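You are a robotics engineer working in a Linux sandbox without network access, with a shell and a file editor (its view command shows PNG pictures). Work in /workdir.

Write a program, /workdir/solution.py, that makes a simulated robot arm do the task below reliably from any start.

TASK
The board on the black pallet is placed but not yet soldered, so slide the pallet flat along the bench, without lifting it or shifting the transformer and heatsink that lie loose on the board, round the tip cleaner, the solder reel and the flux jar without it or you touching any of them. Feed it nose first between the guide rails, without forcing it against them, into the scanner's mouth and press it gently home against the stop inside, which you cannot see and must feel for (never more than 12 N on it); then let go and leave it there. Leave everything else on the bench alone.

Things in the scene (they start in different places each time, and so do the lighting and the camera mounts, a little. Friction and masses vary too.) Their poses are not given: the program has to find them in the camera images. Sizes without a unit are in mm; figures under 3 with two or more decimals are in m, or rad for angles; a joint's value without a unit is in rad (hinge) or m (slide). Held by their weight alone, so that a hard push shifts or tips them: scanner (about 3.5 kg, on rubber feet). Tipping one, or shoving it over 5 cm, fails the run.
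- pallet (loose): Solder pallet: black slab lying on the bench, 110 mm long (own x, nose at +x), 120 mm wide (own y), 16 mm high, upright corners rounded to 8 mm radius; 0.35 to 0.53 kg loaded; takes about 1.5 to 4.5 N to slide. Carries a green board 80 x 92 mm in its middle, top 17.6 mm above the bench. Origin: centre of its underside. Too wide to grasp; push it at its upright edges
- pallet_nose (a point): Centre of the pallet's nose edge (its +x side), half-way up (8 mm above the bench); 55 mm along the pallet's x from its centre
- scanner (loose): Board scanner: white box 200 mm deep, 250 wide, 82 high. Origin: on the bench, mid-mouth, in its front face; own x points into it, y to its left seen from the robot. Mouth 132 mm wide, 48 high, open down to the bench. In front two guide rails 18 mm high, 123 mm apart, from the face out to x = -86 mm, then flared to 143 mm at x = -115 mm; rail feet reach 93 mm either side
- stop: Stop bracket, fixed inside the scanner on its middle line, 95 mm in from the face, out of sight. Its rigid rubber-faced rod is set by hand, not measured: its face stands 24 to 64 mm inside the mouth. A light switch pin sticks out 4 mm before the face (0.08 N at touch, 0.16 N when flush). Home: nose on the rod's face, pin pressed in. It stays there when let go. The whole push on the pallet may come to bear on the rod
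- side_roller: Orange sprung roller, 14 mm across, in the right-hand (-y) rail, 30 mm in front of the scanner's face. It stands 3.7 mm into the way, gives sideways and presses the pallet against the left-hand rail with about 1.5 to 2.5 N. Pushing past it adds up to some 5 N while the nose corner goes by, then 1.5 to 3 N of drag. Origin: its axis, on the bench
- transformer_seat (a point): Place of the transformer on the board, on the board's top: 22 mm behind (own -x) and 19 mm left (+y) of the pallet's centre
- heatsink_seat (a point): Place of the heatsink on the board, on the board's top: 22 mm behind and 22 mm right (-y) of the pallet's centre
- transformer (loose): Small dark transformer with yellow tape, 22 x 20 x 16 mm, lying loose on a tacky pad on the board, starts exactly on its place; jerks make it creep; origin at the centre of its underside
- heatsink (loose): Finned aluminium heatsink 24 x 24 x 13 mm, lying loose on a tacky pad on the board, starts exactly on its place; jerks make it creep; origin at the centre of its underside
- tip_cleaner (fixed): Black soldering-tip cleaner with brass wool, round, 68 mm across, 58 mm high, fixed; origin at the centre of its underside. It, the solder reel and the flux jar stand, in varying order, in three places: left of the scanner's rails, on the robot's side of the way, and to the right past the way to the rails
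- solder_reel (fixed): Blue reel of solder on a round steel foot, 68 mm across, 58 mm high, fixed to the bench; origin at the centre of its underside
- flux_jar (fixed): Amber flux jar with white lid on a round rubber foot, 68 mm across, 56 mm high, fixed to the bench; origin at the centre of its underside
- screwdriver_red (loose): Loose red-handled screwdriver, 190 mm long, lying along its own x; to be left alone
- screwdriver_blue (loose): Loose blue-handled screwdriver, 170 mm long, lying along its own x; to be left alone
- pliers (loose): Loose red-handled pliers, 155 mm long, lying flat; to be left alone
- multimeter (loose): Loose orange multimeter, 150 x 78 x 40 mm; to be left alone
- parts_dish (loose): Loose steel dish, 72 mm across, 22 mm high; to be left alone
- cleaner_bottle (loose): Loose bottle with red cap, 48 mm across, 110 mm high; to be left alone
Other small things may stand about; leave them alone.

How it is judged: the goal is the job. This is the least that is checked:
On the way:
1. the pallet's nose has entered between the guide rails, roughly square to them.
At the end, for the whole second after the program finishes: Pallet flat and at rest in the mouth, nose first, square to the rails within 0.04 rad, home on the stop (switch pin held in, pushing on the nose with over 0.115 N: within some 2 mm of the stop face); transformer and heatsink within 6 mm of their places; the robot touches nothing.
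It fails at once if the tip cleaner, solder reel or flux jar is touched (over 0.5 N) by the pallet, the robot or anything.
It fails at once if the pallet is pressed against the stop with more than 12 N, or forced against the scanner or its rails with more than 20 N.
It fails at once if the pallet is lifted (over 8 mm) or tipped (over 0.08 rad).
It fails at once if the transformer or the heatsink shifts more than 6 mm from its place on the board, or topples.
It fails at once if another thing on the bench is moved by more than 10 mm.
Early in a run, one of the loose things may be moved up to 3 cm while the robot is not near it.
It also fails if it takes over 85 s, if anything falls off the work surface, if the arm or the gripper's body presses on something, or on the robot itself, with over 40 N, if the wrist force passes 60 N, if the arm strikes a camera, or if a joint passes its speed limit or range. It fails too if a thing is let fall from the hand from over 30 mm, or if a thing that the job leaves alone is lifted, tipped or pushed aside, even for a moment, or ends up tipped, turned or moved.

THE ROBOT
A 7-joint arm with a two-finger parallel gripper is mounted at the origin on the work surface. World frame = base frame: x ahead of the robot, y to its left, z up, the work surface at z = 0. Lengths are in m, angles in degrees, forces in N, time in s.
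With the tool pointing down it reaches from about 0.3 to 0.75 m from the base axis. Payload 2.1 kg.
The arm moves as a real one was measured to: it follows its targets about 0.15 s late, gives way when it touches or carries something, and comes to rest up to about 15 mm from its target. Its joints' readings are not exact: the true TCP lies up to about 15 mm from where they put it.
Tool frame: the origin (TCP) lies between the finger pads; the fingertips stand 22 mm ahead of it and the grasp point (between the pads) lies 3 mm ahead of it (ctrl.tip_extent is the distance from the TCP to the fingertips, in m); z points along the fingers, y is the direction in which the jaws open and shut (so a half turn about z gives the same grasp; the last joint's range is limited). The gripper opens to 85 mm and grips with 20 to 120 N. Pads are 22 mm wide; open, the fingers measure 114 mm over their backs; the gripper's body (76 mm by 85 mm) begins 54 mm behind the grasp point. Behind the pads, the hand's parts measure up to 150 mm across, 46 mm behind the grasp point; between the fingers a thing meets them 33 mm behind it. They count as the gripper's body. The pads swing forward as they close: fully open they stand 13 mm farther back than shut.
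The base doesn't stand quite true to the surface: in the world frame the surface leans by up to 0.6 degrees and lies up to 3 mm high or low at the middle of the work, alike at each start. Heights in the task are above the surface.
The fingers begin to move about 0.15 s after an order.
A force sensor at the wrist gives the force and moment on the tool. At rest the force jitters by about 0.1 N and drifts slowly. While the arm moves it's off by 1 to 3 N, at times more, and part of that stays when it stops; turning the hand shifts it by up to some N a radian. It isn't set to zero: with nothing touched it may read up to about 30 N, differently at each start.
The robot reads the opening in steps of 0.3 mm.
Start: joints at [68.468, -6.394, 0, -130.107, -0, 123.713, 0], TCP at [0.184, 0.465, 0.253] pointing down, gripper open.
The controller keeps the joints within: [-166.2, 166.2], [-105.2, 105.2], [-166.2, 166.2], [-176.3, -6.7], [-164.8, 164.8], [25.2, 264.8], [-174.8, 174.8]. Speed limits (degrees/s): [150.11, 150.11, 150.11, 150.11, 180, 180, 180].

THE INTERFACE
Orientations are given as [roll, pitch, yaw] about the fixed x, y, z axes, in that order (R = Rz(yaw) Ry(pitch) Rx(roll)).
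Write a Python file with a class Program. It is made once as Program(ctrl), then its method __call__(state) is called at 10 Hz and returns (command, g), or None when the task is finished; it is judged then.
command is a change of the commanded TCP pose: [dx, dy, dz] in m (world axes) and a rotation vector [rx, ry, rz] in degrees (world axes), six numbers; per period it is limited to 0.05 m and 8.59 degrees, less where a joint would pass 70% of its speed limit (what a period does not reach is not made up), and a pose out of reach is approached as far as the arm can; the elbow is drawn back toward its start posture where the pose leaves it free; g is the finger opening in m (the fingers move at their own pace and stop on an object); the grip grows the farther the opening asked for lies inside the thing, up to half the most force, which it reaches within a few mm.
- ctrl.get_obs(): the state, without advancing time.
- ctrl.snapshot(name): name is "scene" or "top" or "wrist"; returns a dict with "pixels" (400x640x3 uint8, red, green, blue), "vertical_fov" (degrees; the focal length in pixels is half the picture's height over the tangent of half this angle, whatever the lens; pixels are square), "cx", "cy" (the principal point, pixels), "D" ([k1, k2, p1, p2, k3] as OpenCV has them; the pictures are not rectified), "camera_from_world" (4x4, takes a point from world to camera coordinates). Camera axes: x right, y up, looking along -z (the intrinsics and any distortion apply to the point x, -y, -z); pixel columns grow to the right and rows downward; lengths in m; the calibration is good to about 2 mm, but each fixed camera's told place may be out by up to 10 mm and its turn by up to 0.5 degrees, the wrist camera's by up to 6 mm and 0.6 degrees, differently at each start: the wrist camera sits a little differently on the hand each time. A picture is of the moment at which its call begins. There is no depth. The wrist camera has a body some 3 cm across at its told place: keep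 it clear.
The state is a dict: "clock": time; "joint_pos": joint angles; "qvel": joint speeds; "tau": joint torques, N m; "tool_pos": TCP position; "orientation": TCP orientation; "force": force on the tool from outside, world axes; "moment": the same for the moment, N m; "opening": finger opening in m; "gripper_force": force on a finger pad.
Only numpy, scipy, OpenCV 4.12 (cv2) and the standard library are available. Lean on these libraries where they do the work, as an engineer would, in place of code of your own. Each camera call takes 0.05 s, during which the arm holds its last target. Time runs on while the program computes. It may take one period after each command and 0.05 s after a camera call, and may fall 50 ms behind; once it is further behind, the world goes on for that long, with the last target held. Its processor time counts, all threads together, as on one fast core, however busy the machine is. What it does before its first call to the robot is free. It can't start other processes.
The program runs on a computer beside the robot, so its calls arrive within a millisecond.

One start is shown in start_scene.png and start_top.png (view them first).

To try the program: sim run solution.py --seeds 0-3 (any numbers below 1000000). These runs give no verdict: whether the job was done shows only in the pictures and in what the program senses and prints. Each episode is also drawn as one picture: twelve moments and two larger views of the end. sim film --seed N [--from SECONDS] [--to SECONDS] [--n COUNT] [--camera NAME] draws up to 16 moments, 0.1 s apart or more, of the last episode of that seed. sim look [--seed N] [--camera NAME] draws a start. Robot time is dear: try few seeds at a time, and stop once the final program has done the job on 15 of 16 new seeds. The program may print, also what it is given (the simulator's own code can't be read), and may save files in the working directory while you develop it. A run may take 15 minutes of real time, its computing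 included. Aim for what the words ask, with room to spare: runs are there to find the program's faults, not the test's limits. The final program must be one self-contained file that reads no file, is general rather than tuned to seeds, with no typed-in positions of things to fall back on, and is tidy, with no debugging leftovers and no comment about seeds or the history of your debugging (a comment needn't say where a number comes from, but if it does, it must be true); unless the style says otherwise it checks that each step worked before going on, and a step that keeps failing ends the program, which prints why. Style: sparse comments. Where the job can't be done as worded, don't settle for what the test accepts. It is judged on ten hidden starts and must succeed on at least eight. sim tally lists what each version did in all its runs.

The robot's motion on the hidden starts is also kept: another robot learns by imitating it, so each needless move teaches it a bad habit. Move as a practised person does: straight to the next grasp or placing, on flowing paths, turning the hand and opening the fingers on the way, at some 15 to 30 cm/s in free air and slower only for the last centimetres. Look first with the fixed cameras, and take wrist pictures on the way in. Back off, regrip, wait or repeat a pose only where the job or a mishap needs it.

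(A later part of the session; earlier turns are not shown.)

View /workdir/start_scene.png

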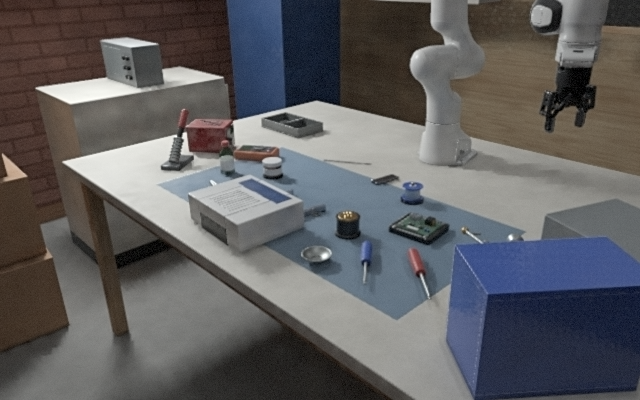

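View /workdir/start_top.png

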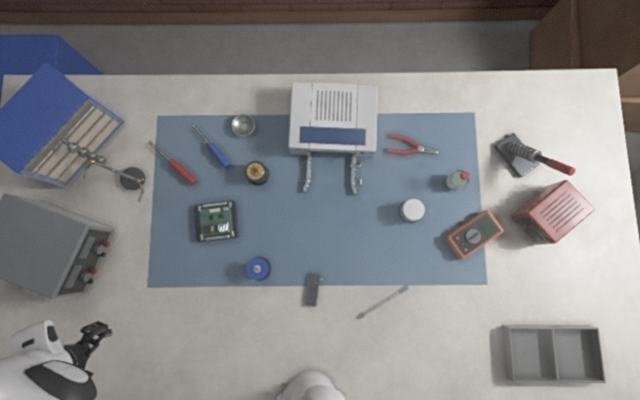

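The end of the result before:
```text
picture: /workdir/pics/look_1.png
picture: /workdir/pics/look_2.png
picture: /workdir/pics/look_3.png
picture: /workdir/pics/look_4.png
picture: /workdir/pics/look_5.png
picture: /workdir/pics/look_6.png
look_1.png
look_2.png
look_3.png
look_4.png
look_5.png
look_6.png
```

```bash
cd /workdir; python3 -c "
import cv2,numpy as np
I=[cv2.imread(f'pics/look_{i}.png') for i in range(1,7)]
print(I[0].shape)
cv2.imwrite('m.png',np.vstack([np.hstack(I[i:i+2]) for i in (0,2,4)]))"
```

View /workdir/m.png

```text
(400, 640, 3)
```

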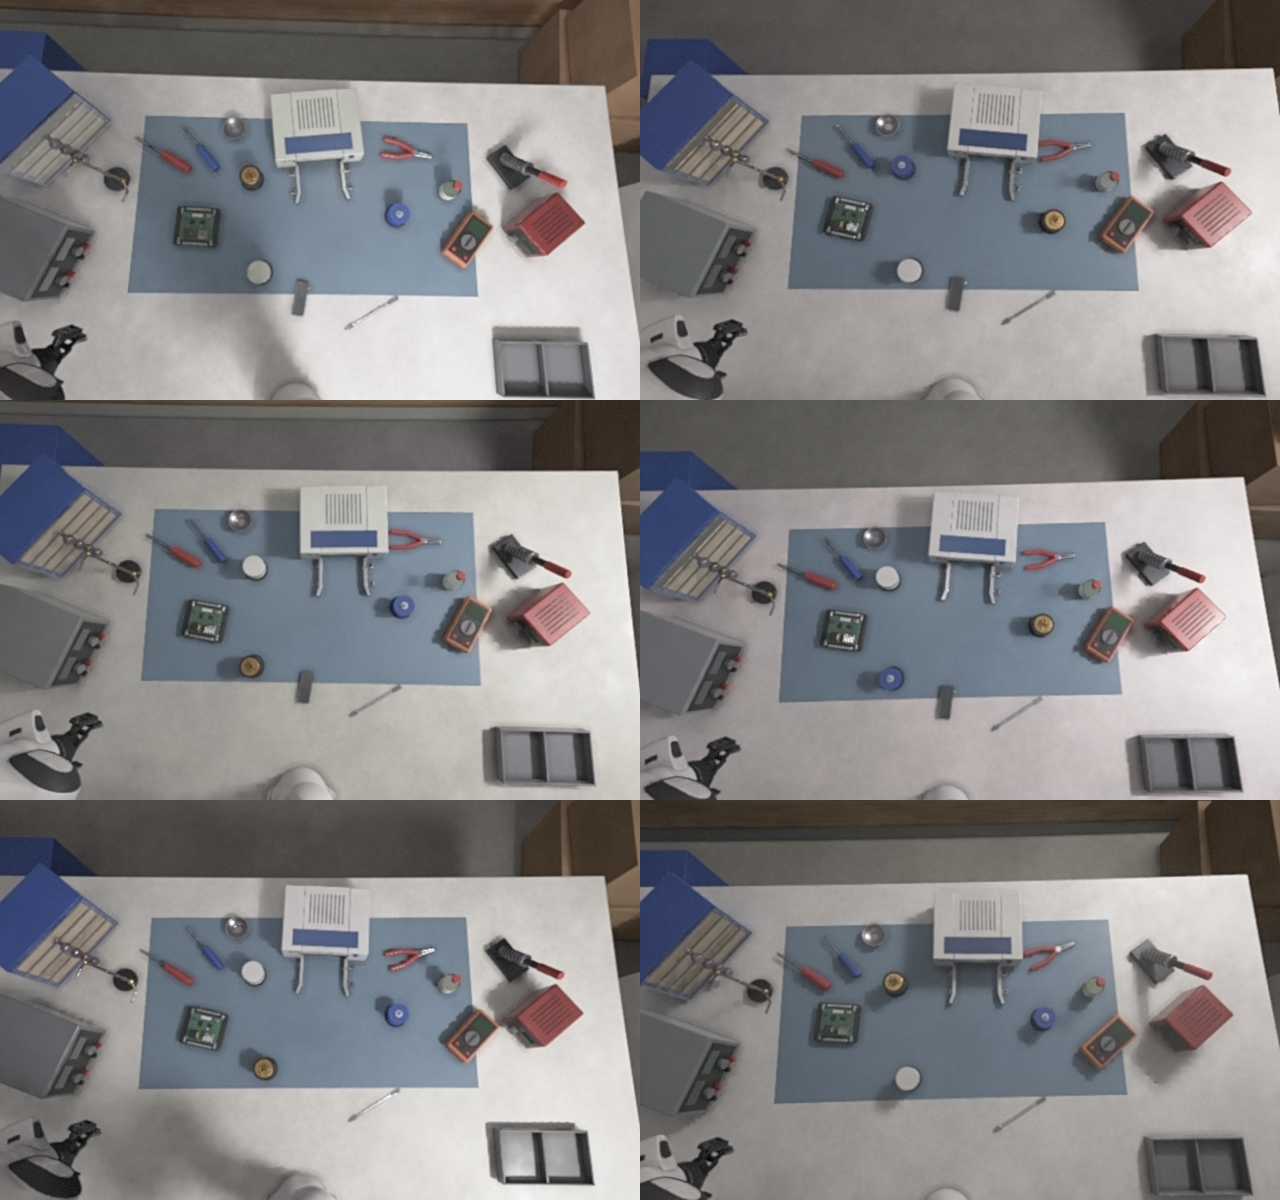

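```bash
cd /workdir; mkdir -p d; cat > probe0.py <<'E'
import numpy as np,pickle,time
class Program:
    def __init__(s,c):
        s.c=c
        print([a for a in dir(c) if not a.startswith('_')], c.tip_extent)
    def __call__(s,st):
        d={n:s.c.snapshot(n) for n in ('top','scene','wrist')}
        np.set_printoptions(precision=4,suppress=True)
        print(st)
        for n in d: print(n,{k:v for k,v in d[n].items() if k!='pixels'}, np.linalg.inv(d[n]['camera_from_world']))
        pickle.dump((st,d),open('d/p0.pkl','wb'))
        return None
E
sim run probe0.py --seeds 1; python3 -c "
import pickle,cv2,numpy as np
st,d=pickle.load(open('d/p0.pkl','rb'))
t=d['top']['pixels'][60:330,120:480]
cv2.imwrite('m.png',cv2.resize(t,None,fx=4,fy=4,interpolation=cv2.INTER_CUBIC)[...,::-1])
cv2.imwrite('m2.png',np.vstack([d['wrist']['pixels'],d['scene']['pixels']])[...,::-1])"
```

View /workdir/m.png

View /workdir/m2.png

```text
seed 1: ran (1.45 s)
  peaks (forces smoothed over 0.04 s; joint_speed as a share of its limit): {'wrist_N': 0.05, 'joint_speed': 0.0}
  printed:
    ['PlanningError', 'get_obs', 'snapshot', 'tip_extent'] 0.022
    {'clock': 0.0, 'joint_pos': array([  68.4685,   -6.0916,    0.    , -130.0692,    0.    ,  123.7217,
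             -0.0001]), 'qvel': array([-0.0467,  0.0052,  0.0489,  0.0343,  0.0274,  0.0307,  0.0582]), 'tau': array([  0.157 , -28.194 ,   0.1501,  23.5251,   0.7058,   2.5623,
            -0.0443]), 'tool_pos': array([0.1835, 0.465 , 0.251 ]), 'orientation': array([-180.    ,    0.2559,   68.4686]), 'force': array([ 0.6921, -4.6829, -2.0891]), 'moment': array([-0.049 ,  0.0097, -0.0548]), 'gripper_force': 0.0, 'opening': 0.085428}
    top {'vertical_fov': 52.83738031161238, 'cx': 317.02701411909067, 'cy': 195.81994705394584, 'D': array([0.0311, 0.    , 0.    , 0.    , 0.    ]), 'camera_from_world': array([[ 0.0141, -0.9997,  0.0203, -0.0477],
           [ 0.9795,  0.0178,  0.2005, -0.5624],
           [-0.2008,  0.0171,  0.9795, -1.0642],
           [ 0.    ,  0.    ,  0.    ,  1.    ]])} [[ 0.0141  0.9795 -0.2008  0.3379]
     [-0.9997  0.0178  0.0171 -0.0194]
     [ 0.0203  0.2005  0.9795  1.1561]
     [ 0.      0.      0.      1.    ]]
    scene {'vertical_fov': 41.97889879372737, 'cx': 316.88292206122446, 'cy': 194.82950607774643, 'D': array([0.0476, 0.    , 0.    , 0.    , 0.    ]), 'camera_from_world': array([[-0.7449,  0.6667, -0.0236,  0.4659],
           [-0.2981, -0.301 ,  0.9058,  0.1452],
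           [ 0.5968,  0.6818,  0.423 , -1.7998],
           [ 0.    ,  0.    ,  0.    ,  1.    ]])} [[-0.7449 -0.2981  0.5968  1.4646]
     [ 0.6667 -0.301   0.6818  0.9603]
     [-0.0236  0.9058  0.423   0.6407]
     [ 0.      0.      0.      1.    ]]
    wrist {'vertical_fov': 61.9907973994726, 'cx': 320.41515033984217, 'cy': 191.41893943970803, 'D': array([-0.0634,  0.    ,  0.    ,  0.    ,  0.    ]), 'camera_from_world': array([[-0.9303,  0.3669, -0.0002,  0.0085],
           [-0.3531, -0.8954, -0.2711,  0.5158],
           [-0.0996, -0.2521,  0.9626, -0.2419],
           [ 0.    ,  0.    ,  0.    ,  1.    ]])} [[-0.9303 -0.3531 -0.0996  0.166 ]
     [ 0.3669 -0.8954 -0.2521  0.3977]
     [-0.0002 -0.2711  0.9626  0.3727]
     [ 0.      0.      0.      1.    ]]
1 run
```

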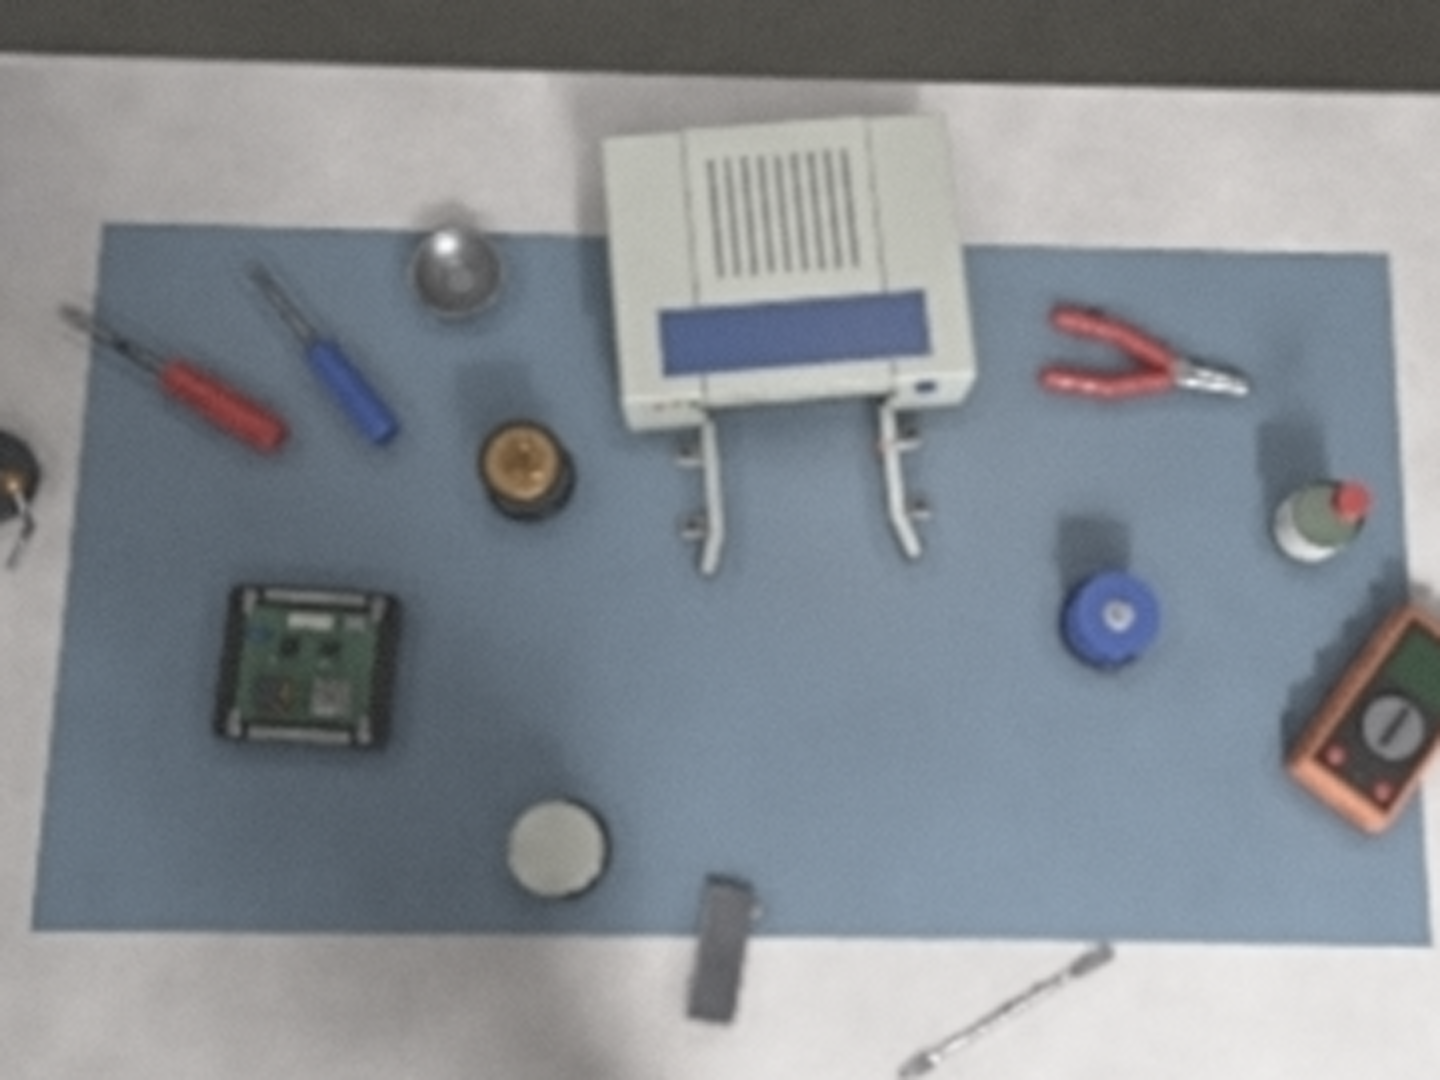

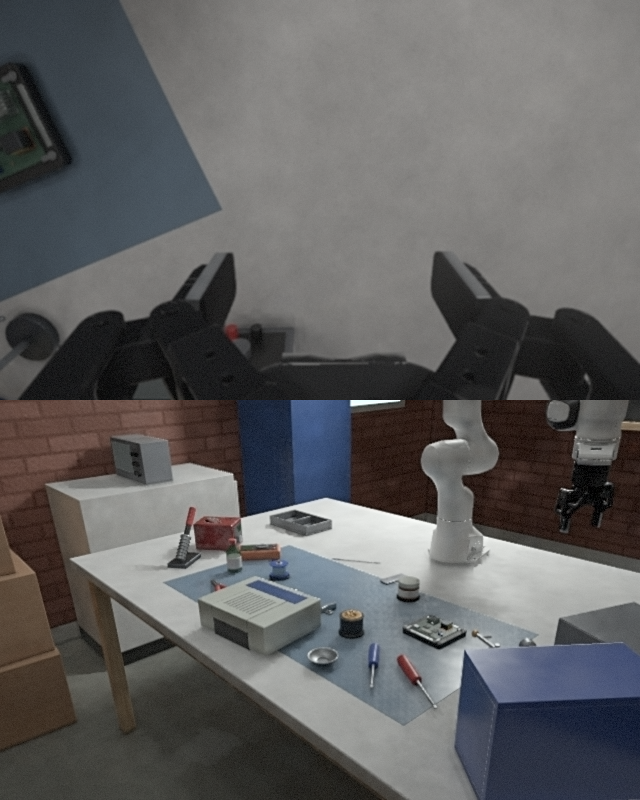

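```bash
cd /workdir; cat > dev.py <<'E'
import numpy as np,cv2,pickle
from scipy.spatial.transform import Rotation as Rot
np.set_printoptions(precision=4,suppress=True,linewidth=170)
def proj(s,P,T=None):
    T=s['camera_from_world'] if T is None else T
    c=P@T[:3,:3].T+T[:3,3]; x=c[...,0]/-c[...,2]; y=c[...,1]/c[...,2]
    f=200/np.tan(np.radians(s['vertical_fov'])/2); k=1+s['D'][0]*(x*x+y*y)
    return np.stack([s['cx']+f*x*k,s['cy']+f*y*k],-1)
def ortho(s,z,x0,x1,y0,y1,res,T=None,grid=0.05):
    xs=np.arange(x1,x0,-res);ys=np.arange(y1,y0,-res)
    X,Y=np.meshgrid(xs,ys,indexing='ij')
    uv=proj(s,np.stack([X,Y,0*X+z],-1),T).astype(np.float32)
    im=cv2.remap(s['pixels'],uv[...,0],uv[...,1],cv2.INTER_CUBIC)[...,::-1].copy()
    if grid:
      for x in np.arange(np.ceil(x0/grid)*grid,x1,grid):
        r=int(round((x1-x)/res)); cv2.line(im,(0,r),(15,r),(0,255,255)); cv2.putText(im,'%.2f'%x,(17,r+4),0,.4,(0,255,255))
        for y in np.arange(np.ceil(y0/grid)*grid,y1,grid):
            c=int(round((y1-y)/res)); cv2.circle(im,(c,r),1,(0,255,255),-1); cv2.putText(im,'%.2f'%y,(c-15,12),0,.4,(0,255,255))
    return im
E
python3 -c "
from dev import *
st,d=pickle.load(open('d/p0.pkl','rb'))
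cv2.imwrite('m.png',ortho(d['top'],0.017,0.2,0.9,-0.4,0.5,0.00065))"
```

View /workdir/m.png

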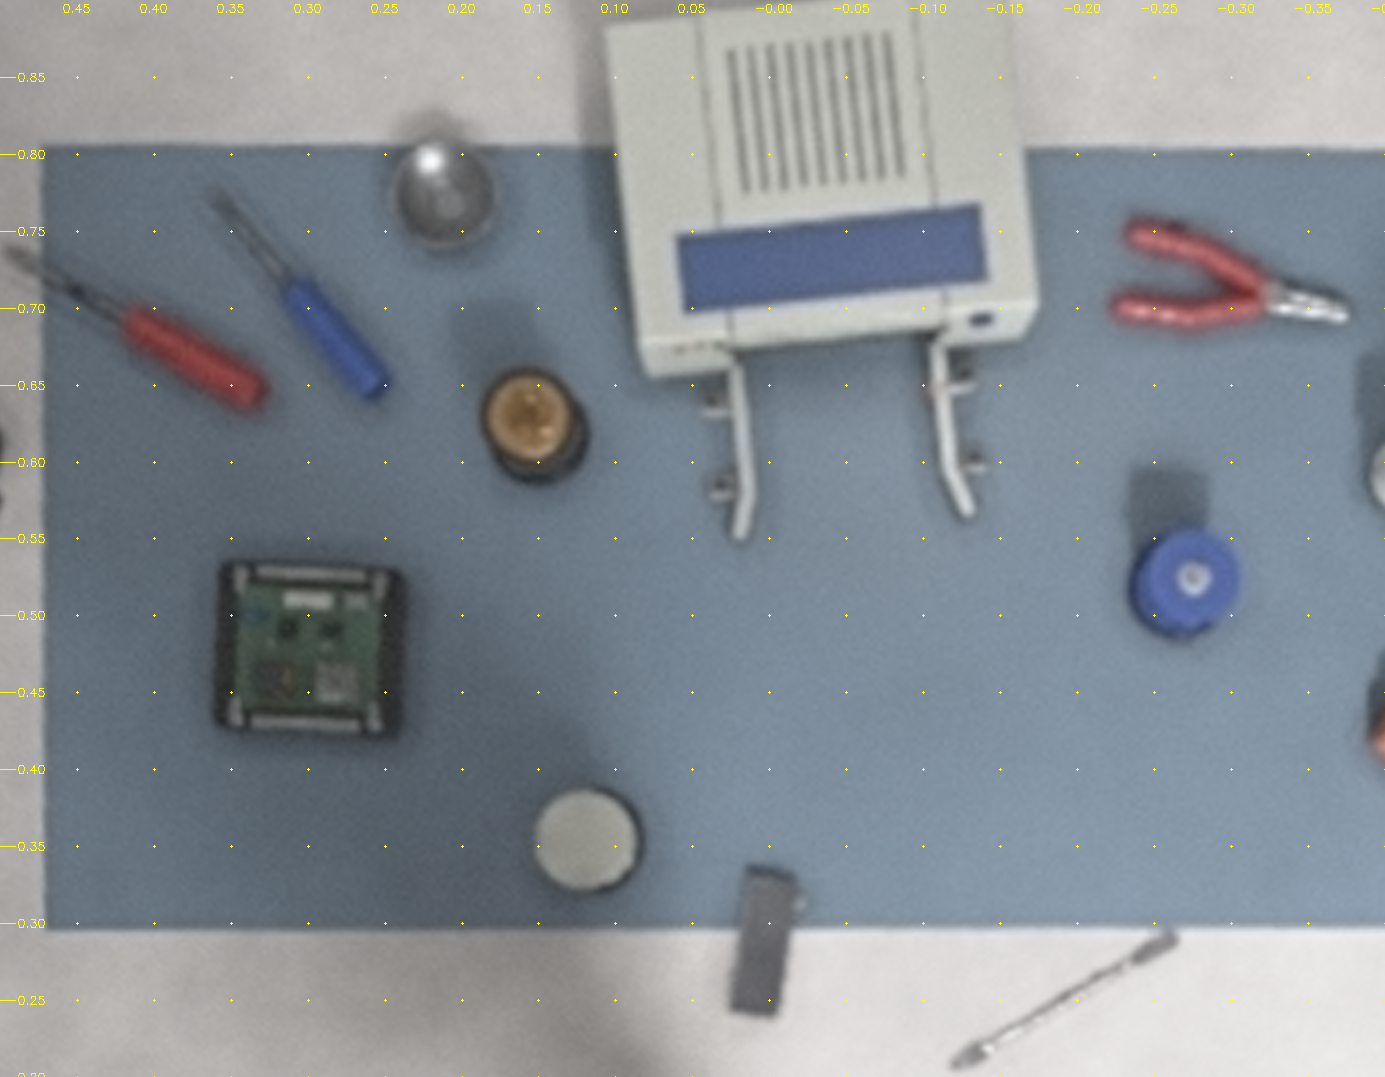

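```bash
cd /workdir; cat > probe1.py <<'E'
import numpy as np,pickle
from scipy.spatial.transform import Rotation as Rot
def R(yaw): return Rot.from_euler('xyz',[180,0,yaw],degrees=True)
class Program:
    def __init__(s,c):
        s.c=c; s.log=[]; s.g=s.run()
    def __call__(s,st):
        s.st=st
        try: return next(s.g)
        except StopIteration:
            pickle.dump(s.log,open('d/p1.pkl','wb')); return None
    def step(s,p,yaw,snap,tag):
        d=p-s.p; r=(R(yaw)*s.R.inv()).as_rotvec(degrees=True)
        e=dict(st=s.st,p=p.copy(),yaw=yaw,tag=tag)
        for n in snap: e[n]=s.c.snapshot(n)
        s.log.append(e); s.p=p.copy(); s.R=R(yaw); s.yaw=yaw
        yield np.r_[d,r],s.op
    def go(s,p,yaw,n,tag,every=3,hold=0):
        p0,y0=s.p.copy(),s.yaw;p=np.array(p)
        for i in range(1,n+1+hold):
            u=min(1,i/n);u=u*u*(3-2*u)
            sn=['wrist'] if i%every==0 else []
            if i==n+hold: sn=['wrist','top','scene']
            yield from s.step(p0+(p-p0)*u,y0+(yaw-y0)*u,sn,tag)
    def run(s):
        st=s.st; s.p=st['tool_pos'].copy(); s.R=Rot.from_euler('xyz',st['orientation'],degrees=True); s.yaw=st['orientation'][2]; s.op=0.085
        yield from s.step(s.p,s.yaw,['wrist','top','scene'],'start')
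        s.op=0.06
        yield from s.go([0.483,0.395,0.10],88,18,'fly',hold=5)
        yield from s.go([0.483,0.395,0.045],88,8,'down',hold=5)
        f0=s.st['force'].copy()
        for i in range(70):
            yield from s.step(s.p-[0,0,0.001],88,['wrist'] if i%5==0 else [],'touch')
            if s.st['force'][2]-f0[2]>9: break
        zt=s.st['tool_pos'][2]
        yield from s.go(s.p,88,1,'hold',hold=4)
        yield from s.go([s.p[0],s.p[1],zt+0.006],88,5,'up',hold=5)
        z=s.p[2]
        yield from s.go([0.481,0.36,z],88,12,'contact')
        yield from s.go([0.472,0.02,z],95,50,'push',every=2,hold=5)
        yield from s.go([0.472,0.03,z+0.07],95,8,'lift',every=2)
        yield from s.go([0.385,-0.07,z+0.07],6,16,'turn',every=2,hold=3)
        yield from s.go([0.385,-0.07,z],6,10,'down2',every=2,hold=3)
E
sim run probe1.py --seeds 1; python3 -c "
from dev import *
L=pickle.load(open('d/p1.pkl','rb'))
for i,e in enumerate(L):
    s=e['st'];print(i,e['tag'],'%.2f'%s['clock'],(e['p']*1e3).round(1),(s['tool_pos']*1e3).round(1),s['orientation'].round(1),round(e['yaw'],1),s['force'].round(1),'W'*('wrist' in e))
"
```

```text
seed 1: stopped at 24.40 s: the program stopped with an error, or used up its computing time (24.4 s)
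  peaks (forces smoothed over 0.04 s; joint_speed as a share of its limit): {'wrist_N': 11.25, 'joint_speed': 0.36}
  printed:
    Traceback (most recent call last):
      File "/workdir/probe1.py", line 9, in __call__
        try: return next(s.g)
                    ~~~~^^^^^
    StopIteration
    
    During handling of the above exception, another exception occurred:
    
    Traceback (most recent call last):
      File "/workdir/probe1.py", line 11, in __call__
        pickle.dump(s.log,open('d/p1.pkl','wb')); return None
        ~~~~~~~~~~~^^^^^^^^^^^^^^^^^^^^^^^^^^^^^
    OSError: [Errno 27] File too large
seed 1 drawn, picture: /workdir/pics/film_2_1.png
1 run
Traceback (most recent call last):
  File "<string>", line 3, in <module>
    L=pickle.load(open('d/p1.pkl','rb'))
_pickle.UnpicklingError: pickle data was truncated
```

```bash
cd /workdir; ls -la d; python3 -c "
from dev import *
u=pickle._Unpickler(open('d/p1.pkl','rb'))
try: u.load()
except Exception as e: print(e)
L=[v for v in u.memo.values() if isinstance(v,dict) and 'tag' in v]
pickle.dump(L,open('d/p1b.pkl','wb'))
for i,e in enumerate(L):
    s=e['st'];print(i,e['tag'],'%.2f'%s['clock'],(e['p']*1e3).round(1),(s['tool_pos']*1e3).round(1),s['orientation'].round(1),round(e['yaw'],1),s['force'].round(1),'W'*('wrist' in e))
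"
```

View /workdir/pics/film_2_1.png

```text
total 67796
drwxr-xr-x 2 agent agent     4096 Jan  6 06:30 .
drwxr-xr-x 4 agent agent     4096 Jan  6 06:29 ..
-rw-r--r-- 1 agent agent  2305797 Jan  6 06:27 p0.pkl
-rw-r--r-- 1 agent agent 67108864 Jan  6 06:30 p1.pkl

0 start 0.00 [183.5 465.  251. ] [183.5 465.  251. ] [-180.     0.3   68.5] 68.5 [ 0.7 -4.7 -2.1] W
1 fly 0.25 [186.1 464.4 249.6] [183.5 465.  251. ] [-180.     0.3   68.5] 68.6 [ 0.7 -4.7 -2.3] 
2 fly 0.35 [193.7 462.6 245.8] [183.5 465.  251. ] [180.    0.3  68.5] 69.1 [ 0.6 -4.5 -1.9] 
3 fly 0.45 [205.7 459.8 239.8] [183.5 465.  251. ] [-180.     0.3   68.5] 69.9 [ 0.1 -4.5 -1.8] W
4 fly 0.60 [221.3 456.2 231.9] [188.5 462.6 248.9] [-180.     0.5   68.3] 70.9 [ 0.2 -4.2 -1.9] 
5 fly 0.70 [240.  451.8 222.5] [196.3 459.9 245.4] [-179.9    0.7   68.6] 72.2 [-0.2 -4.3 -2.4] 
6 fly 0.80 [261.1 446.9 211.8] [209.9 456.2 239.2] [-179.8    0.7   69.2] 73.5 [-0.4 -4.8 -1.5] W
7 fly 0.95 [284.1 441.5 200.2] [236.5 448.5 225.5] [-179.7    0.7   70.5] 75.0 [ 1.8 -4.7 -2.3] 
8 fly 1.05 [308.4 435.8 188. ] [250.6 444.6 216.7] [-179.8    0.6   71.5] 76.6 [-1.  -4.3 -0.9] 
9 fly 1.15 [333.2 430.  175.5] [268.7 439.  207. ] [-179.9    0.4   72.8] 78.2 [-1.5 -4.7 -3.2] W
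10 fly 1.30 [358.1 424.2 163. ] [303.1 427.5 190.6] [179.8   0.4  74.8] 79.9 [ 1.4 -5.2 -1.1] 
11 fly 1.40 [382.3 418.5 150.7] [321.2 423.3 181.6] [179.6   0.5  76.2] 81.4 [ 0.9 -3.8 -2.3] 
12 fly 1.50 [405.3 413.1 139.1] [341.6 418.8 171.9] [179.5   0.5  77.7] 82.9 [-0.1 -4.  -2. ] W
13 fly 1.65 [426.5 408.2 128.5] [376.2 409.2 154.6] [179.5   0.6  79.8] 84.3 [ 1.4 -3.7 -2.9] 
14 fly 1.75 [445.2 403.8 119.1] [393.1 405.8 144.8] [179.6   0.7  81. ] 85.5 [ 0.1 -3.9 -2.7] 
15 fly 1.85 [460.8 400.2 111.2] [411.  402.6 135.9] [179.6   0.6  82.4] 86.6 [ 1.  -3.5  0.2] W
16 fly 2.00 [472.7 397.4 105.2] [439.  395.  122.2] [179.7   0.7  84.1] 87.3 [ 2.1 -4.7 -2.9] 
17 fly 2.10 [480.3 395.6 101.3] [451.6 392.2 115. ] [179.8   0.9  85. ] 87.8 [ 1.  -4.1 -2.4] 
18 fly 2.20 [483. 395. 100.] [463.  390.5 109.4] [179.7   1.   85.9] 88.0 [ 1.8 -3.5 -3. ] W
19 fly 2.35 [483. 395. 100.] [476.5 388.2 102.4] [179.7   1.   86.8] 88.0 [ 1.9 -4.3 -2.1] 
20 fly 2.45 [483. 395. 100.] [480.1 388.7  99.9] [179.8   1.   87.1] 88.0 [ 1.4 -4.7 -2.2] 
21 fly 2.55 [483. 395. 100.] [480.6 390.4  99.3] [179.8   0.8  87.3] 88.0 [ 1.1 -4.1 -2.5] W
22 fly 2.70 [483. 395. 100.] [480.1 392.2  99.8] [179.9   0.7  87.4] 88.0 [ 0.9 -4.3 -1.8] 
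23 fly 2.80 [483. 395. 100.] [480.  392.4  99.7] [179.9   0.6  87.4] 88.0 [ 0.9 -4.2 -2.1] W
24 down 3.05 [483.  395.   97.6] [480.  392.3  99.5] [-180.     0.5   87.3] 88.0 [ 0.9 -4.4 -2.2] 
25 down 3.15 [483.  395.   91.4] [479.9 392.5  99.5] [-179.9    0.4   87.3] 88.0 [ 1.1 -4.2 -1.9] 
26 down 3.25 [483.  395.   82.6] [479.5 392.8  99.2] [-179.8    0.4   87.3] 88.0 [ 1.4 -4.  -2. ] W
27 down 3.40 [483.  395.   72.5] [478.4 392.1  94.8] [-179.5    0.5   87.3] 88.0 [ 1.2 -4.6 -1.5] 
28 down 3.50 [483.  395.   62.4] [478.2 391.8  89.1] [-179.4    0.6   87.3] 88.0 [ 0.8 -4.1 -1.9] 
29 down 3.60 [483.  395.   53.6] [478.1 391.7  80.1] [-179.4    0.6   87.3] 88.0 [ 1.1 -4.4 -2.6] W
30 down 3.75 [483.  395.   47.4] [477.9 391.5  63.8] [-179.3    0.7   87.3] 88.0 [ 2.2 -4.  -2.7] 
31 down 3.85 [483. 395.  45.] [477.9 391.5  56. ] [-179.4    0.7   87.3] 88.0 [ 1.4 -4.  -2.7] 
32 down 3.95 [483. 395.  45.] [477.8 391.5  50.1] [-179.4    0.6   87.3] 88.0 [ 0.4 -4.5 -3.3] W
33 down 4.10 [483. 395.  45.] [477.7 391.6  44.7] [-179.4    0.6   87.3] 88.0 [ 0.9 -4.1 -2.8] 
34 down 4.20 [483. 395.  45.] [477.9 391.9  44.4] [-179.4    0.5   87.3] 88.0 [ 0.9 -4.5 -2.1] 
35 down 4.30 [483. 395.  45.] [478.4 392.6  45. ] [-179.4    0.4   87.2] 88.0 [ 1.1 -4.1 -2. ] W
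36 down 4.45 [483. 395.  45.] [478.5 393.   45.2] [-179.4    0.3   87.2] 88.0 [ 0.8 -4.3 -2.2] W
37 touch 4.70 [483. 395.  44.] [478.4 393.1  45.1] [-179.3    0.2   87.2] 88 [ 0.8 -4.4 -2.3] W
38 touch 4.85 [483. 395.  43.] [478.2 393.3  45.1] [-179.3    0.2   87.2] 88 [ 1.1 -4.2 -2. ] 
39 touch 4.95 [483. 395.  42.] [478.2 393.3  45. ] [-179.3    0.2   87.2] 88 [ 1.  -4.5 -2. ] 
40 touch 5.05 [483. 395.  41.] [478.1 393.2  44.8] [-179.2    0.2   87.3] 88 [ 0.8 -4.3 -1.9] 
41 touch 5.15 [483. 395.  40.] [477.9 393.   44.1] [-179.2    0.2   87.3] 88 [ 1.1 -4.3 -1.6] 
42 touch 5.25 [483. 395.  39.] [477.7 392.8  43. ] [-179.2    0.2   87.3] 88 [ 1.  -4.  -2.4] W
43 touch 5.40 [483. 395.  38.] [477.7 392.7  41.3] [-179.2    0.2   87.4] 88 [ 1.  -4.5 -2.1] 
44 touch 5.50 [483. 395.  37.] [477.6 392.7  40.5] [-179.2    0.2   87.4] 88 [ 1.  -4.5 -1.9] 
45 touch 5.60 [483. 395.  36.] [477.6 392.7  39.8] [-179.2    0.2   87.5] 88 [ 0.9 -4.1 -2. ] 
46 touch 5.70 [483. 395.  35.] [477.6 392.7  38.9] [-179.2    0.2   87.5] 88 [ 0.9 -4.3 -2.1] 
47 touch 5.80 [483. 395.  34.] [477.5 392.6  37.9] [-179.1    0.2   87.6] 88 [ 1.1 -4.3 -2. ] W
48 touch 5.95 [483. 395.  33.] [477.5 392.5  36.3] [-179.1    0.2   87.6] 88 [ 0.7 -4.1 -2.2] 
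49 touch 6.05 [483. 395.  32.] [477.5 392.5  35.6] [-179.2    0.2   87.6] 88 [ 1.1 -4.3 -1.8] 
50 touch 6.15 [483. 395.  31.] [477.4 392.5  34.9] [-179.2    0.2   87.7] 88 [ 1.  -4.1 -2. ] 
51 touch 6.25 [483. 395.  30.] [477.4 392.5  33.9] [-179.1    0.2   87.7] 88 [ 0.9 -3.9 -1.7] 
52 touch 6.35 [483. 395.  29.] [477.3 392.4  32.9] [-179.1    0.2   87.7] 88 [ 0.7 -4.3 -2.3] W
53 touch 6.50 [483. 395.  28.] [477.3 392.3  31.4] [-179.1    0.2   87.8] 88 [ 1.2 -4.4 -2.2] 
54 touch 6.60 [483. 395.  27.] [477.2 392.3  30.7] [-179.2    0.2   87.8] 88 [ 1.3 -4.1 -2.1] 
55 touch 6.70 [483. 395.  26.] [477.2 392.3  29.9] [-179.2    0.2   87.8] 88 [ 0.8 -4.6 -1.7] 
56 touch 6.80 [483. 395.  25.] [477.2 392.2  29. ] [-179.1    0.2   87.8] 88 [ 1.  -4.  -2.4] 
57 touch 6.90 [483. 395.  24.] [477.1 392.2  27.9] [-179.1    0.2   87.9] 88 [ 1.1 -4.2 -2.1] W
58 touch 7.05 [483. 395.  23.] [477.2 392.2  26.4] [-179.1    0.2   87.9] 88 [ 1.4 -4.4 -2.2] 
59 touch 7.15 [483. 395.  22.] [477.2 392.2  25.7] [-179.1    0.2   87.9] 88 [ 1.  -4.1 -1.9] 
60 touch 7.25 [483. 395.  21.] [477.2 392.2  25. ] [-179.1    0.2   87.9] 88 [ 0.9 -4.4 -2. ] 
61 touch 7.35 [483. 395.  20.] [477.2 392.2  24. ] [-179.1    0.2   87.9] 88 [ 0.7 -4.5 -1.8] 
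62 touch 7.45 [483. 395.  19.] [477.2 392.1  23. ] [-179.1    0.2   88. ] 88 [ 1.1 -4.2 -1.7] W
63 touch 7.60 [483. 395.  18.] [477.2 392.1  21.5] [-179.1    0.2   88. ] 88 [ 1.1 -4.2 -2. ] 
64 touch 7.70 [483. 395.  17.] [477.3 392.2  21.2] [-179.2    0.2   88. ] 88 [-0.1 -5.4  0.9] 
65 touch 7.80 [483. 395.  16.] [477.3 392.2  21.2] [-179.1    0.2   88. ] 88 [-0.3 -5.4  1.3] 
66 touch 7.90 [483. 395.  15.] [477.3 392.2  21.2] [-179.1    0.2   88. ] 88 [-0.4 -5.5  1.5] 
67 touch 8.00 [483. 395.  14.] [477.3 392.1  21.1] [-179.1    0.2   88.1] 88 [-0.6 -5.6  2.6] W
68 touch 8.15 [483. 395.  13.] [477.3 392.1  21.1] [-179.1    0.2   88.1] 88 [-0.8 -5.8  3.5] 
69 touch 8.25 [483. 395.  12.] [477.3 392.1  21.1] [-179.1    0.2   88.1] 88 [-1.  -5.9  4.3] 
70 touch 8.35 [483. 395.  11.] [477.3 392.1  21. ] [-179.1    0.2   88.1] 88 [-1.2 -6.1  5.4] 
71 touch 8.45 [483. 395.  10.] [477.3 392.   21. ] [-179.1    0.2   88.1] 88 [-1.3 -6.1  6.1] 
72 hold 8.55 [483. 395.  10.] [477.3 392.   20.9] [-179.1    0.2   88.2] 88 [-1.6 -6.2  7.3] 
73 hold 8.65 [483. 395.  10.] [477.2 392.   20.9] [-179.1    0.2   88.2] 88 [-1.9 -6.4  7.9] 
74 hold 8.75 [483. 395.  10.] [477.2 392.   20.9] [-179.1    0.2   88.2] 88 [-1.9 -6.5  8.1] W
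75 hold 8.90 [483. 395.  10.] [477.2 392.   20.9] [-179.1    0.2   88.2] 88 [-2.  -6.5  8.4] 
76 hold 9.00 [483. 395.  10.] [477.2 392.   20.9] [-179.1    0.2   88.2] 88 [-2.1 -6.7  8.4] W
77 up 9.25 [483.  395.   11.8] [477.3 392.   20.9] [-179.1    0.2   88.2] 88.0 [-2.1 -6.6  8.6] 
78 up 9.35 [483. 395.  16.] [477.3 392.   20.9] [-179.1    0.2   88.2] 88.0 [-2.3 -6.8  8.6] 
79 up 9.45 [483. 395.  21.] [477.3 392.   20.9] [-179.1    0.2   88.2] 88.0 [-2.4 -6.9  8.7] W
80 up 9.60 [483.  395.   25.2] [477.4 392.1  21. ] [-179.1    0.2   88.2] 88.0 [-3.2 -7.6  7.4] 
81 up 9.70 [483.  395.   26.9] [477.4 392.1  21.2] [-179.1    0.2   88.2] 88 [-2.7 -7.3  3.3] 
82 up 9.80 [483.  395.   26.9] [478.1 392.7  21.8] [-179.2    0.1   88.3] 88 [ 0.6 -4.9 -1.4] W
83 up 9.95 [483.  395.   26.9] [480.6 395.   24.3] [-179.5   -0.2   88.3] 88 [ 1.  -4.3 -2.2] 
84 up 10.05 [483.  395.   26.9] [481.  395.3  24.6] [-179.5   -0.2   88.3] 88 [ 1.1 -4.3 -2.2] 
85 up 10.15 [483.  395.   26.9] [481.  395.3  24.6] [-179.5   -0.2   88.3] 88 [ 1.1 -4.4 -2.3] W
86 up 10.30 [483.  395.   26.9] [481.  395.3  24.6] [-179.5   -0.2   88.3] 88 [ 1.2 -4.5 -2.2] W
87 contact 10.55 [483.  394.3  26.9] [481.  395.3  24.6] [-179.5   -0.2   88.3] 88.0 [ 1.2 -4.4 -2.2] 
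88 contact 10.65 [482.9 392.4  26.9] [481.  395.3  24.6] [-179.5   -0.2   88.3] 88.0 [ 1.1 -4.3 -2.2] 
89 contact 10.75 [482.7 389.5  26.9] [481.1 395.1  24.6] [-179.5   -0.2   88.3] 88.0 [ 1.1 -4.2 -2.3] W
90 contact 10.90 [482.5 385.9  26.9] [482.1 394.   24.6] [-179.5   -0.2   88.2] 88.0 [ 1.2 -4.1 -1.9] 
91 contact 11.00 [482.2 381.8  26.9] [483.  392.8  24.6] [-179.5   -0.2   88.1] 88.0 [ 1.  -4.4 -2. ] 
92 contact 11.10 [482.  377.5  26.9] [484.  390.6  24.1] [-179.5   -0.1   87.9] 88.0 [ 0.9 -4.  -1.8] W
93 contact 11.25 [481.8 373.2  26.9] [484.5 385.2  22.1] [-179.3    0.1   87.6] 88.0 [ 1.4 -4.2 -2. ] 
94 contact 11.35 [481.5 369.1  26.9] [484.5 382.2  21.2] [-179.2    0.3   87.4] 88.0 [ 1.3 -2.6 -1.3] 
95 contact 11.45 [481.3 365.5  26.9] [484.2 378.9  21.4] [-179.1    0.4   87.2] 88.0 [ 1.2 -4.3 -2.3] W
96 contact 11.60 [481.1 362.6  26.9] [483.7 372.4  21.7] [-179.     0.5   86.9] 88.0 [ 0.6 -4.2 -2.2] 
97 contact 11.70 [481.  360.7  26.9] [483.4 369.4  22. ] [-179.     0.5   86.9] 88.0 [ 0.8 -4.3 -2.5] 
98 contact 11.80 [481.  360.   26.9] [482.9 366.6  22. ] [-179.     0.5   86.9] 88 [ 1.1 -4.  -2.1] W
99 push 12.05 [481.  359.6  26.9] [482.4 362.7  22.3] [-179.1    0.4   86.9] 88.0 [ 1.2 -4.4 -2. ] 
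100 push 12.15 [481.  358.4  26.9] [482.2 362.8  22.5] [-179.1    0.4   86.9] 88.0 [ 1.1 -4.1 -2.2] W
101 push 12.30 [480.9 356.5  26.9] [482.  362.4  22.3] [-179.1    0.4   86.9] 88.1 [ 1.2 -4.  -1.8] 
102 push 12.40 [480.8 353.8  26.9] [482.  361.8  22.2] [-179.1    0.4   86.9] 88.1 [ 1.2 -4.3 -1.8] W
103 push 12.55 [480.7 350.5  26.9] [482.2 359.6  22. ] [-179.     0.4   86.9] 88.2 [ 1.2 -2.9 -1.9] 
104 push 12.65 [480.6 346.5  26.9] [482.5 358.4  22. ] [-179.1    0.4   87. ] 88.3 [ 1.2 -2.9 -1.8] W
105 push 12.80 [480.5 341.9  26.9] [482.7 355.1  21.9] [-179.1    0.3   87.1] 88.4 [ 1.1 -3.2 -2.2] 
106 push 12.90 [480.4 336.7  26.9] [482.7 352.3  21.9] [-179.1    0.3   87.1] 88.5 [ 1.9 -2.7 -2.1] W
107 push 13.05 [480.2 330.9  26.9] [482.6 346.5  21.9] [-179.1    0.4   87.2] 88.6 [ 0.8 -3.  -2.1] 
108 push 13.15 [480.1 324.6  26.9] [482.6 342.7  21.8] [-179.1    0.4   87.3] 88.7 [ 0.9 -2.5 -1.6] W
109 push 13.30 [479.9 317.9  26.9] [482.5 335.5  21.8] [-179.1    0.4   87.4] 88.9 [ 1.4 -2.8 -2.3] 
110 push 13.40 [479.7 310.6  26.9] [482.4 330.9  21.7] [-179.1    0.4   87.5] 89.0 [ 1.1 -3.1 -2.1] W
111 push 13.55 [479.5 303.   26.9] [482.3 322.5  21.6] [-179.     0.4   87.7] 89.2 [ 1.1 -3.1 -2.2] 
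112 push 13.65 [479.3 295.   26.9] [482.1 317.1  21.6] [-179.     0.4   87.8] 89.3 [ 1.6 -2.8 -2.4] W
113 push 13.80 [479.1 286.6  26.9] [481.9 307.6  21.5] [-179.     0.4   88. ] 89.5 [ 1.4 -4.1 -2.8] 
114 push 13.90 [478.8 277.8  26.9] [481.7 301.6  21.5] [-179.     0.4   88.1] 89.7 [ 1.4 -2.9 -2.1] W
115 push 14.05 [478.6 268.8  26.9] [481.4 291.   21.4] [-178.9    0.4   88.4] 89.9 [ 1.3 -4.  -2.1] 
116 push 14.15 [478.3 259.5  26.9] [481.2 284.5  21.3] [-178.9    0.4   88.5] 90.1 [ 1.8 -2.9 -1.9] W
117 push 14.30 [478.1 250.   26.9] [480.8 273.2  21.2] [-178.9    0.3   88.7] 90.3 [ 1.2 -3.6 -2.8] 
118 push 14.40 [477.8 240.3  26.9] [480.6 266.3  21.2] [-178.9    0.3   88.9] 90.5 [ 1.1 -2.6 -1.9] W
119 push 14.55 [477.6 230.5  26.9] [480.2 254.3  21.1] [-178.8    0.3   89.1] 90.7 [ 0.9 -3.2 -3. ] 
120 push 14.65 [477.3 220.5  26.9] [479.9 247.1  21. ] [-178.8    0.3   89.3] 90.9 [ 1.2 -3.2 -2.3] W
121 push 14.80 [477.  210.4  26.9] [479.5 234.7  21. ] [-178.8    0.3   89.6] 91.1 [ 1.6 -3.7 -2.9] 
122 push 14.90 [476.8 200.2  26.9] [479.1 227.2  20.9] [-178.8    0.3   89.8] 91.3 [ 1.3 -3.3 -2.5] W
123 push 15.05 [476.5 190.   26.9] [478.7 214.5  20.9] [-178.7    0.3   90. ] 91.5 [ 1.1 -3.4 -2.7] 
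124 push 15.15 [476.2 179.8  26.9] [478.4 207.   20.9] [-178.7    0.3   90.2] 91.7 [ 1.  -3.4 -2.9] W
125 push 15.30 [476.  169.6  26.9] [477.9 194.1  20.9] [-178.7    0.2   90.5] 91.9 [ 0.8 -3.2 -3.4] 
126 push 15.40 [475.7 159.5  26.9] [477.7 186.5  20.9] [-178.7    0.2   90.7] 92.1 [ 1.6 -2.9 -2.6] W
127 push 15.55 [475.4 149.5  26.9] [477.3 173.5  20.9] [-178.7    0.2   91. ] 92.3 [ 0.7 -3.5 -2.8] 
128 push 15.65 [475.2 139.7  26.9] [477.  165.9  21. ] [-178.7    0.2   91.1] 92.5 [ 0.8 -2.7 -3.2] W
129 push 15.80 [474.9 130.   26.9] [476.6 153.1  20.9] [-178.7    0.2   91.4] 92.7 [ 1.3 -3.7 -3.5] 
130 push 15.90 [474.7 120.5  26.9] [476.4 145.7  21. ] [-178.6    0.2   91.6] 92.9 [ 1.2 -2.9 -3.7] W
131 push 16.05 [474.4 111.2  26.9] [476.  133.2  21. ] [-178.6    0.2   91.9] 93.1 [ 0.9 -3.9 -3.3] 
132 push 16.15 [474.2 102.2  26.9] [475.8 126.1  21.1] [-178.6    0.2   92.1] 93.3 [ 0.9 -2.8 -3. ] W
133 push 16.30 [473.9  93.4  26.9] [475.4 114.2  21.1] [-178.6    0.2   92.3] 93.5 [ 1.2 -3.  -2.8] 
134 push 16.40 [473.7  85.   26.9] [475.1 107.5  21.2] [-178.6    0.2   92.5] 93.7 [ 1.1 -2.7 -2.8] W
135 push 16.55 [473.5  77.   26.9] [474.8  96.2  21.1] [-178.6    0.2   92.7] 93.8 [ 0.9 -3.7 -3.3] 
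136 push 16.65 [473.3  69.4  26.9] [474.5  90.   21.2] [-178.6    0.2   92.9] 94.0 [ 1.1 -3.1 -2.8] W
137 push 16.80 [473.1  62.1  26.9] [474.2  79.6  21.2] [-178.6    0.2   93.1] 94.1 [ 1.1 -3.5 -2.8] 
138 push 16.90 [472.9  55.4  26.9] [474.   73.9  21.3] [-178.5    0.2   93.3] 94.3 [ 1.6 -3.2 -3.1] W
139 push 17.05 [472.8  49.1  26.9] [473.7  64.6  21.3] [-178.5    0.2   93.5] 94.4 [ 1.3 -3.5 -2.9] 
140 push 17.15 [472.6  43.3  26.9] [473.5  59.6  21.3] [-178.5    0.2   93.6] 94.5 [ 1.6 -2.4 -3.1] W
141 push 17.30 [472.5  38.1  26.9] [473.2  51.5  21.3] [-178.5    0.1   93.8] 94.6 [ 1.3 -3.8 -3.1] 
142 push 17.40 [472.4  33.5  26.9] [473.   47.2  21.4] [-178.5    0.1   93.9] 94.7 [ 1.1 -3.5 -3.3] W
143 push 17.55 [472.3  29.5  26.9] [472.8  40.5  21.3] [-178.5    0.1   94.1] 94.8 [ 1.3 -3.1 -3.4] 
144 push 17.65 [472.2  26.2  26.9] [472.7  37.   21.4] [-178.5    0.1   94.1] 94.9 [ 0.9 -3.4 -3. ] W
145 push 17.80 [472.1  23.5  26.9] [472.5  31.8  21.4] [-178.5    0.1   94.3] 94.9 [ 1.1 -3.3 -2.8] 
146 push 17.90 [472.   21.6  26.9] [472.4  29.2  21.4] [-178.5    0.1   94.3] 95.0 [ 1.5 -2.9 -2.9] W
147 push 18.05 [472.   20.4  26.9] [472.3  25.7  21.4] [-178.5    0.    94.4] 95.0 [ 1.3 -3.1 -2.8] 
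148 push 18.15 [472.   20.   26.9] [472.2  24.1  21.4] [-178.5    0.    94.4] 95 [ 1.4 -3.2 -3. ] W
149 push 18.30 [472.   20.   26.9] [472.2  22.3  21.4] [-178.5    0.    94.5] 95 [ 1.4 -3.2 -2.9] 
150 push 18.40 [472.   20.   26.9] [472.2  21.8  21.4] [-178.5    0.    94.5] 95 [ 1.4 -3.4 -2.9] W
151 push 18.55 [472.   20.   26.9] [472.2  21.7  21.4] [-178.5    0.    94.5] 95 [ 1.1 -3.2 -2.8] 
152 push 18.65 [472.   20.   26.9] [472.2  21.7  21.4] [-178.5    0.    94.5] 95 [ 1.1 -3.2 -2.9] W
153 push 18.80 [472.   20.   26.9] [472.2  21.7  21.4] [-178.5    0.    94.5] 95 [ 1.1 -3.3 -2.9] W
154 lift 19.05 [472.   20.4  29.9] [472.2  21.4  21.4] [-178.5    0.    94.4] 95.0 [ 1.3 -3.3 -2.9] 
155 lift 19.15 [472.   21.6  37.9] [472.2  21.4  21.5] [-178.5    0.    94.4] 95.0 [ 1.1 -3.6 -3.1] W
156 lift 19.30 [472.   23.2  49.1] [473.1  21.5  23.1] [-178.7    0.    94.4] 95.0 [ 0.9 -3.9 -3.2] 
157 lift 19.40 [472.   25.   61.9] [475.2  21.7  26.9] [-179.1    0.    94.4] 95.0 [ 1.4 -4.9 -3. ] W
158 lift 19.55 [472.   26.8  74.8] [480.7  23.   39.3] [179.6  -0.   94.5] 95.0 [ 1.4 -4.4 -2.4] 
159 lift 19.65 [472.   28.4  86. ] [481.3  24.4  48.8] [179.4  -0.1  94.6] 95.0 [ 0.2 -4.6 -2.4] W
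160 lift 19.80 [472.   29.6  93.9] [481.9  27.2  66.5] [179.3  -0.3  94.8] 95.0 [ 2.4 -4.8 -1.7] 
161 lift 19.90 [472.   30.   96.9] [481.2  28.4  76.7] [179.3  -0.4  94.9] 95 [ 0.9 -3.9 -2.1] W
162 turn 20.15 [471.   28.9  96.9] [479.1  30.2  92.3] [179.3  -0.5  95.1] 94.0 [ 0.9 -4.  -1.5] 
163 turn 20.25 [468.3  25.7  96.9] [478.   30.2  92.3] [179.4  -0.6  95.1] 91.2 [ 1.2 -4.  -2.2] W
164 turn 20.40 [464.   20.8  96.9] [477.5  30.2  92. ] [179.4  -0.6  95.1] 86.8 [ 1.2 -4.2 -2.3] 
165 turn 20.50 [458.4  14.4  96.9] [476.2  29.6  91.5] [179.6  -0.6  93.8] 81.1 [ 1.7 -3.5 -2.2] W
166 turn 20.65 [451.8   6.8  96.9] [471.2  24.1  90.6] [179.9  -0.6  89.7] 74.4 [ 1.  -4.  -2.4] 
167 turn 20.75 [444.5  -1.6  96.9] [467.3  19.1  90.6] [-179.9   -0.5   86. ] 66.8 [ 1.3 -3.8 -2.6] W
168 turn 20.90 [436.6 -10.7  96.9] [458.5   9.1  90.7] [-179.5   -0.4   78.5] 58.8 [ 0.2 -6.1 -2.7] 
169 turn 21.00 [428.5 -20.   96.9] [452.8   3.1  91.2] [-179.4   -0.3   73.2] 50.5 [ 1.  -3.2 -2. ] W
170 turn 21.15 [420.4 -29.3  96.9] [441.8  -8.2  91.2] [-179.    -0.1   63.7] 42.2 [ 0.7 -4.5 -3.2] 
171 turn 21.25 [412.5 -38.4  96.9] [435.4 -14.9  91.7] [-178.8    0.    57.5] 34.2 [ 0.3 -4.9 -3. ] W
172 turn 21.40 [405.2 -46.8  96.9] [423.9 -27.   91.8] [-178.6    0.4   47.3] 26.6 [-0.6 -6.  -1.9] 
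173 turn 21.50 [398.6 -54.4  96.9] [417.7 -33.4  92.3] [-178.5    0.6   41. ] 19.9 [-0.1 -4.7 -2.9] W
174 turn 21.65 [393.  -60.8  96.9] [407.8 -44.6  92.5] [-178.6    0.9   31.4] 14.2 [ 0.3 -4.7 -2. ] 
175 turn 21.75 [388.7 -65.7  96.9] [402.7 -50.   92.8] [-178.7    1.    26. ] 9.8 [-0.  -5.5 -1.9] W
176 turn 21.90 [386.  -68.9  96.9] [395.1 -58.6  92.9] [-178.9    1.1   18.2] 7.0 [-1.6 -5.8 -1.9] 
177 turn 22.00 [385.  -70.   96.9] [391.6 -62.4  93.3] [-179.     1.1   14.3] 6 [-0.7 -4.8 -2.4] W
178 turn 22.15 [385.  -70.   96.9] [387.3 -67.2  93.6] [-179.1    1.1    9.7] 6 [-0.5 -4.7 -2.5]
```

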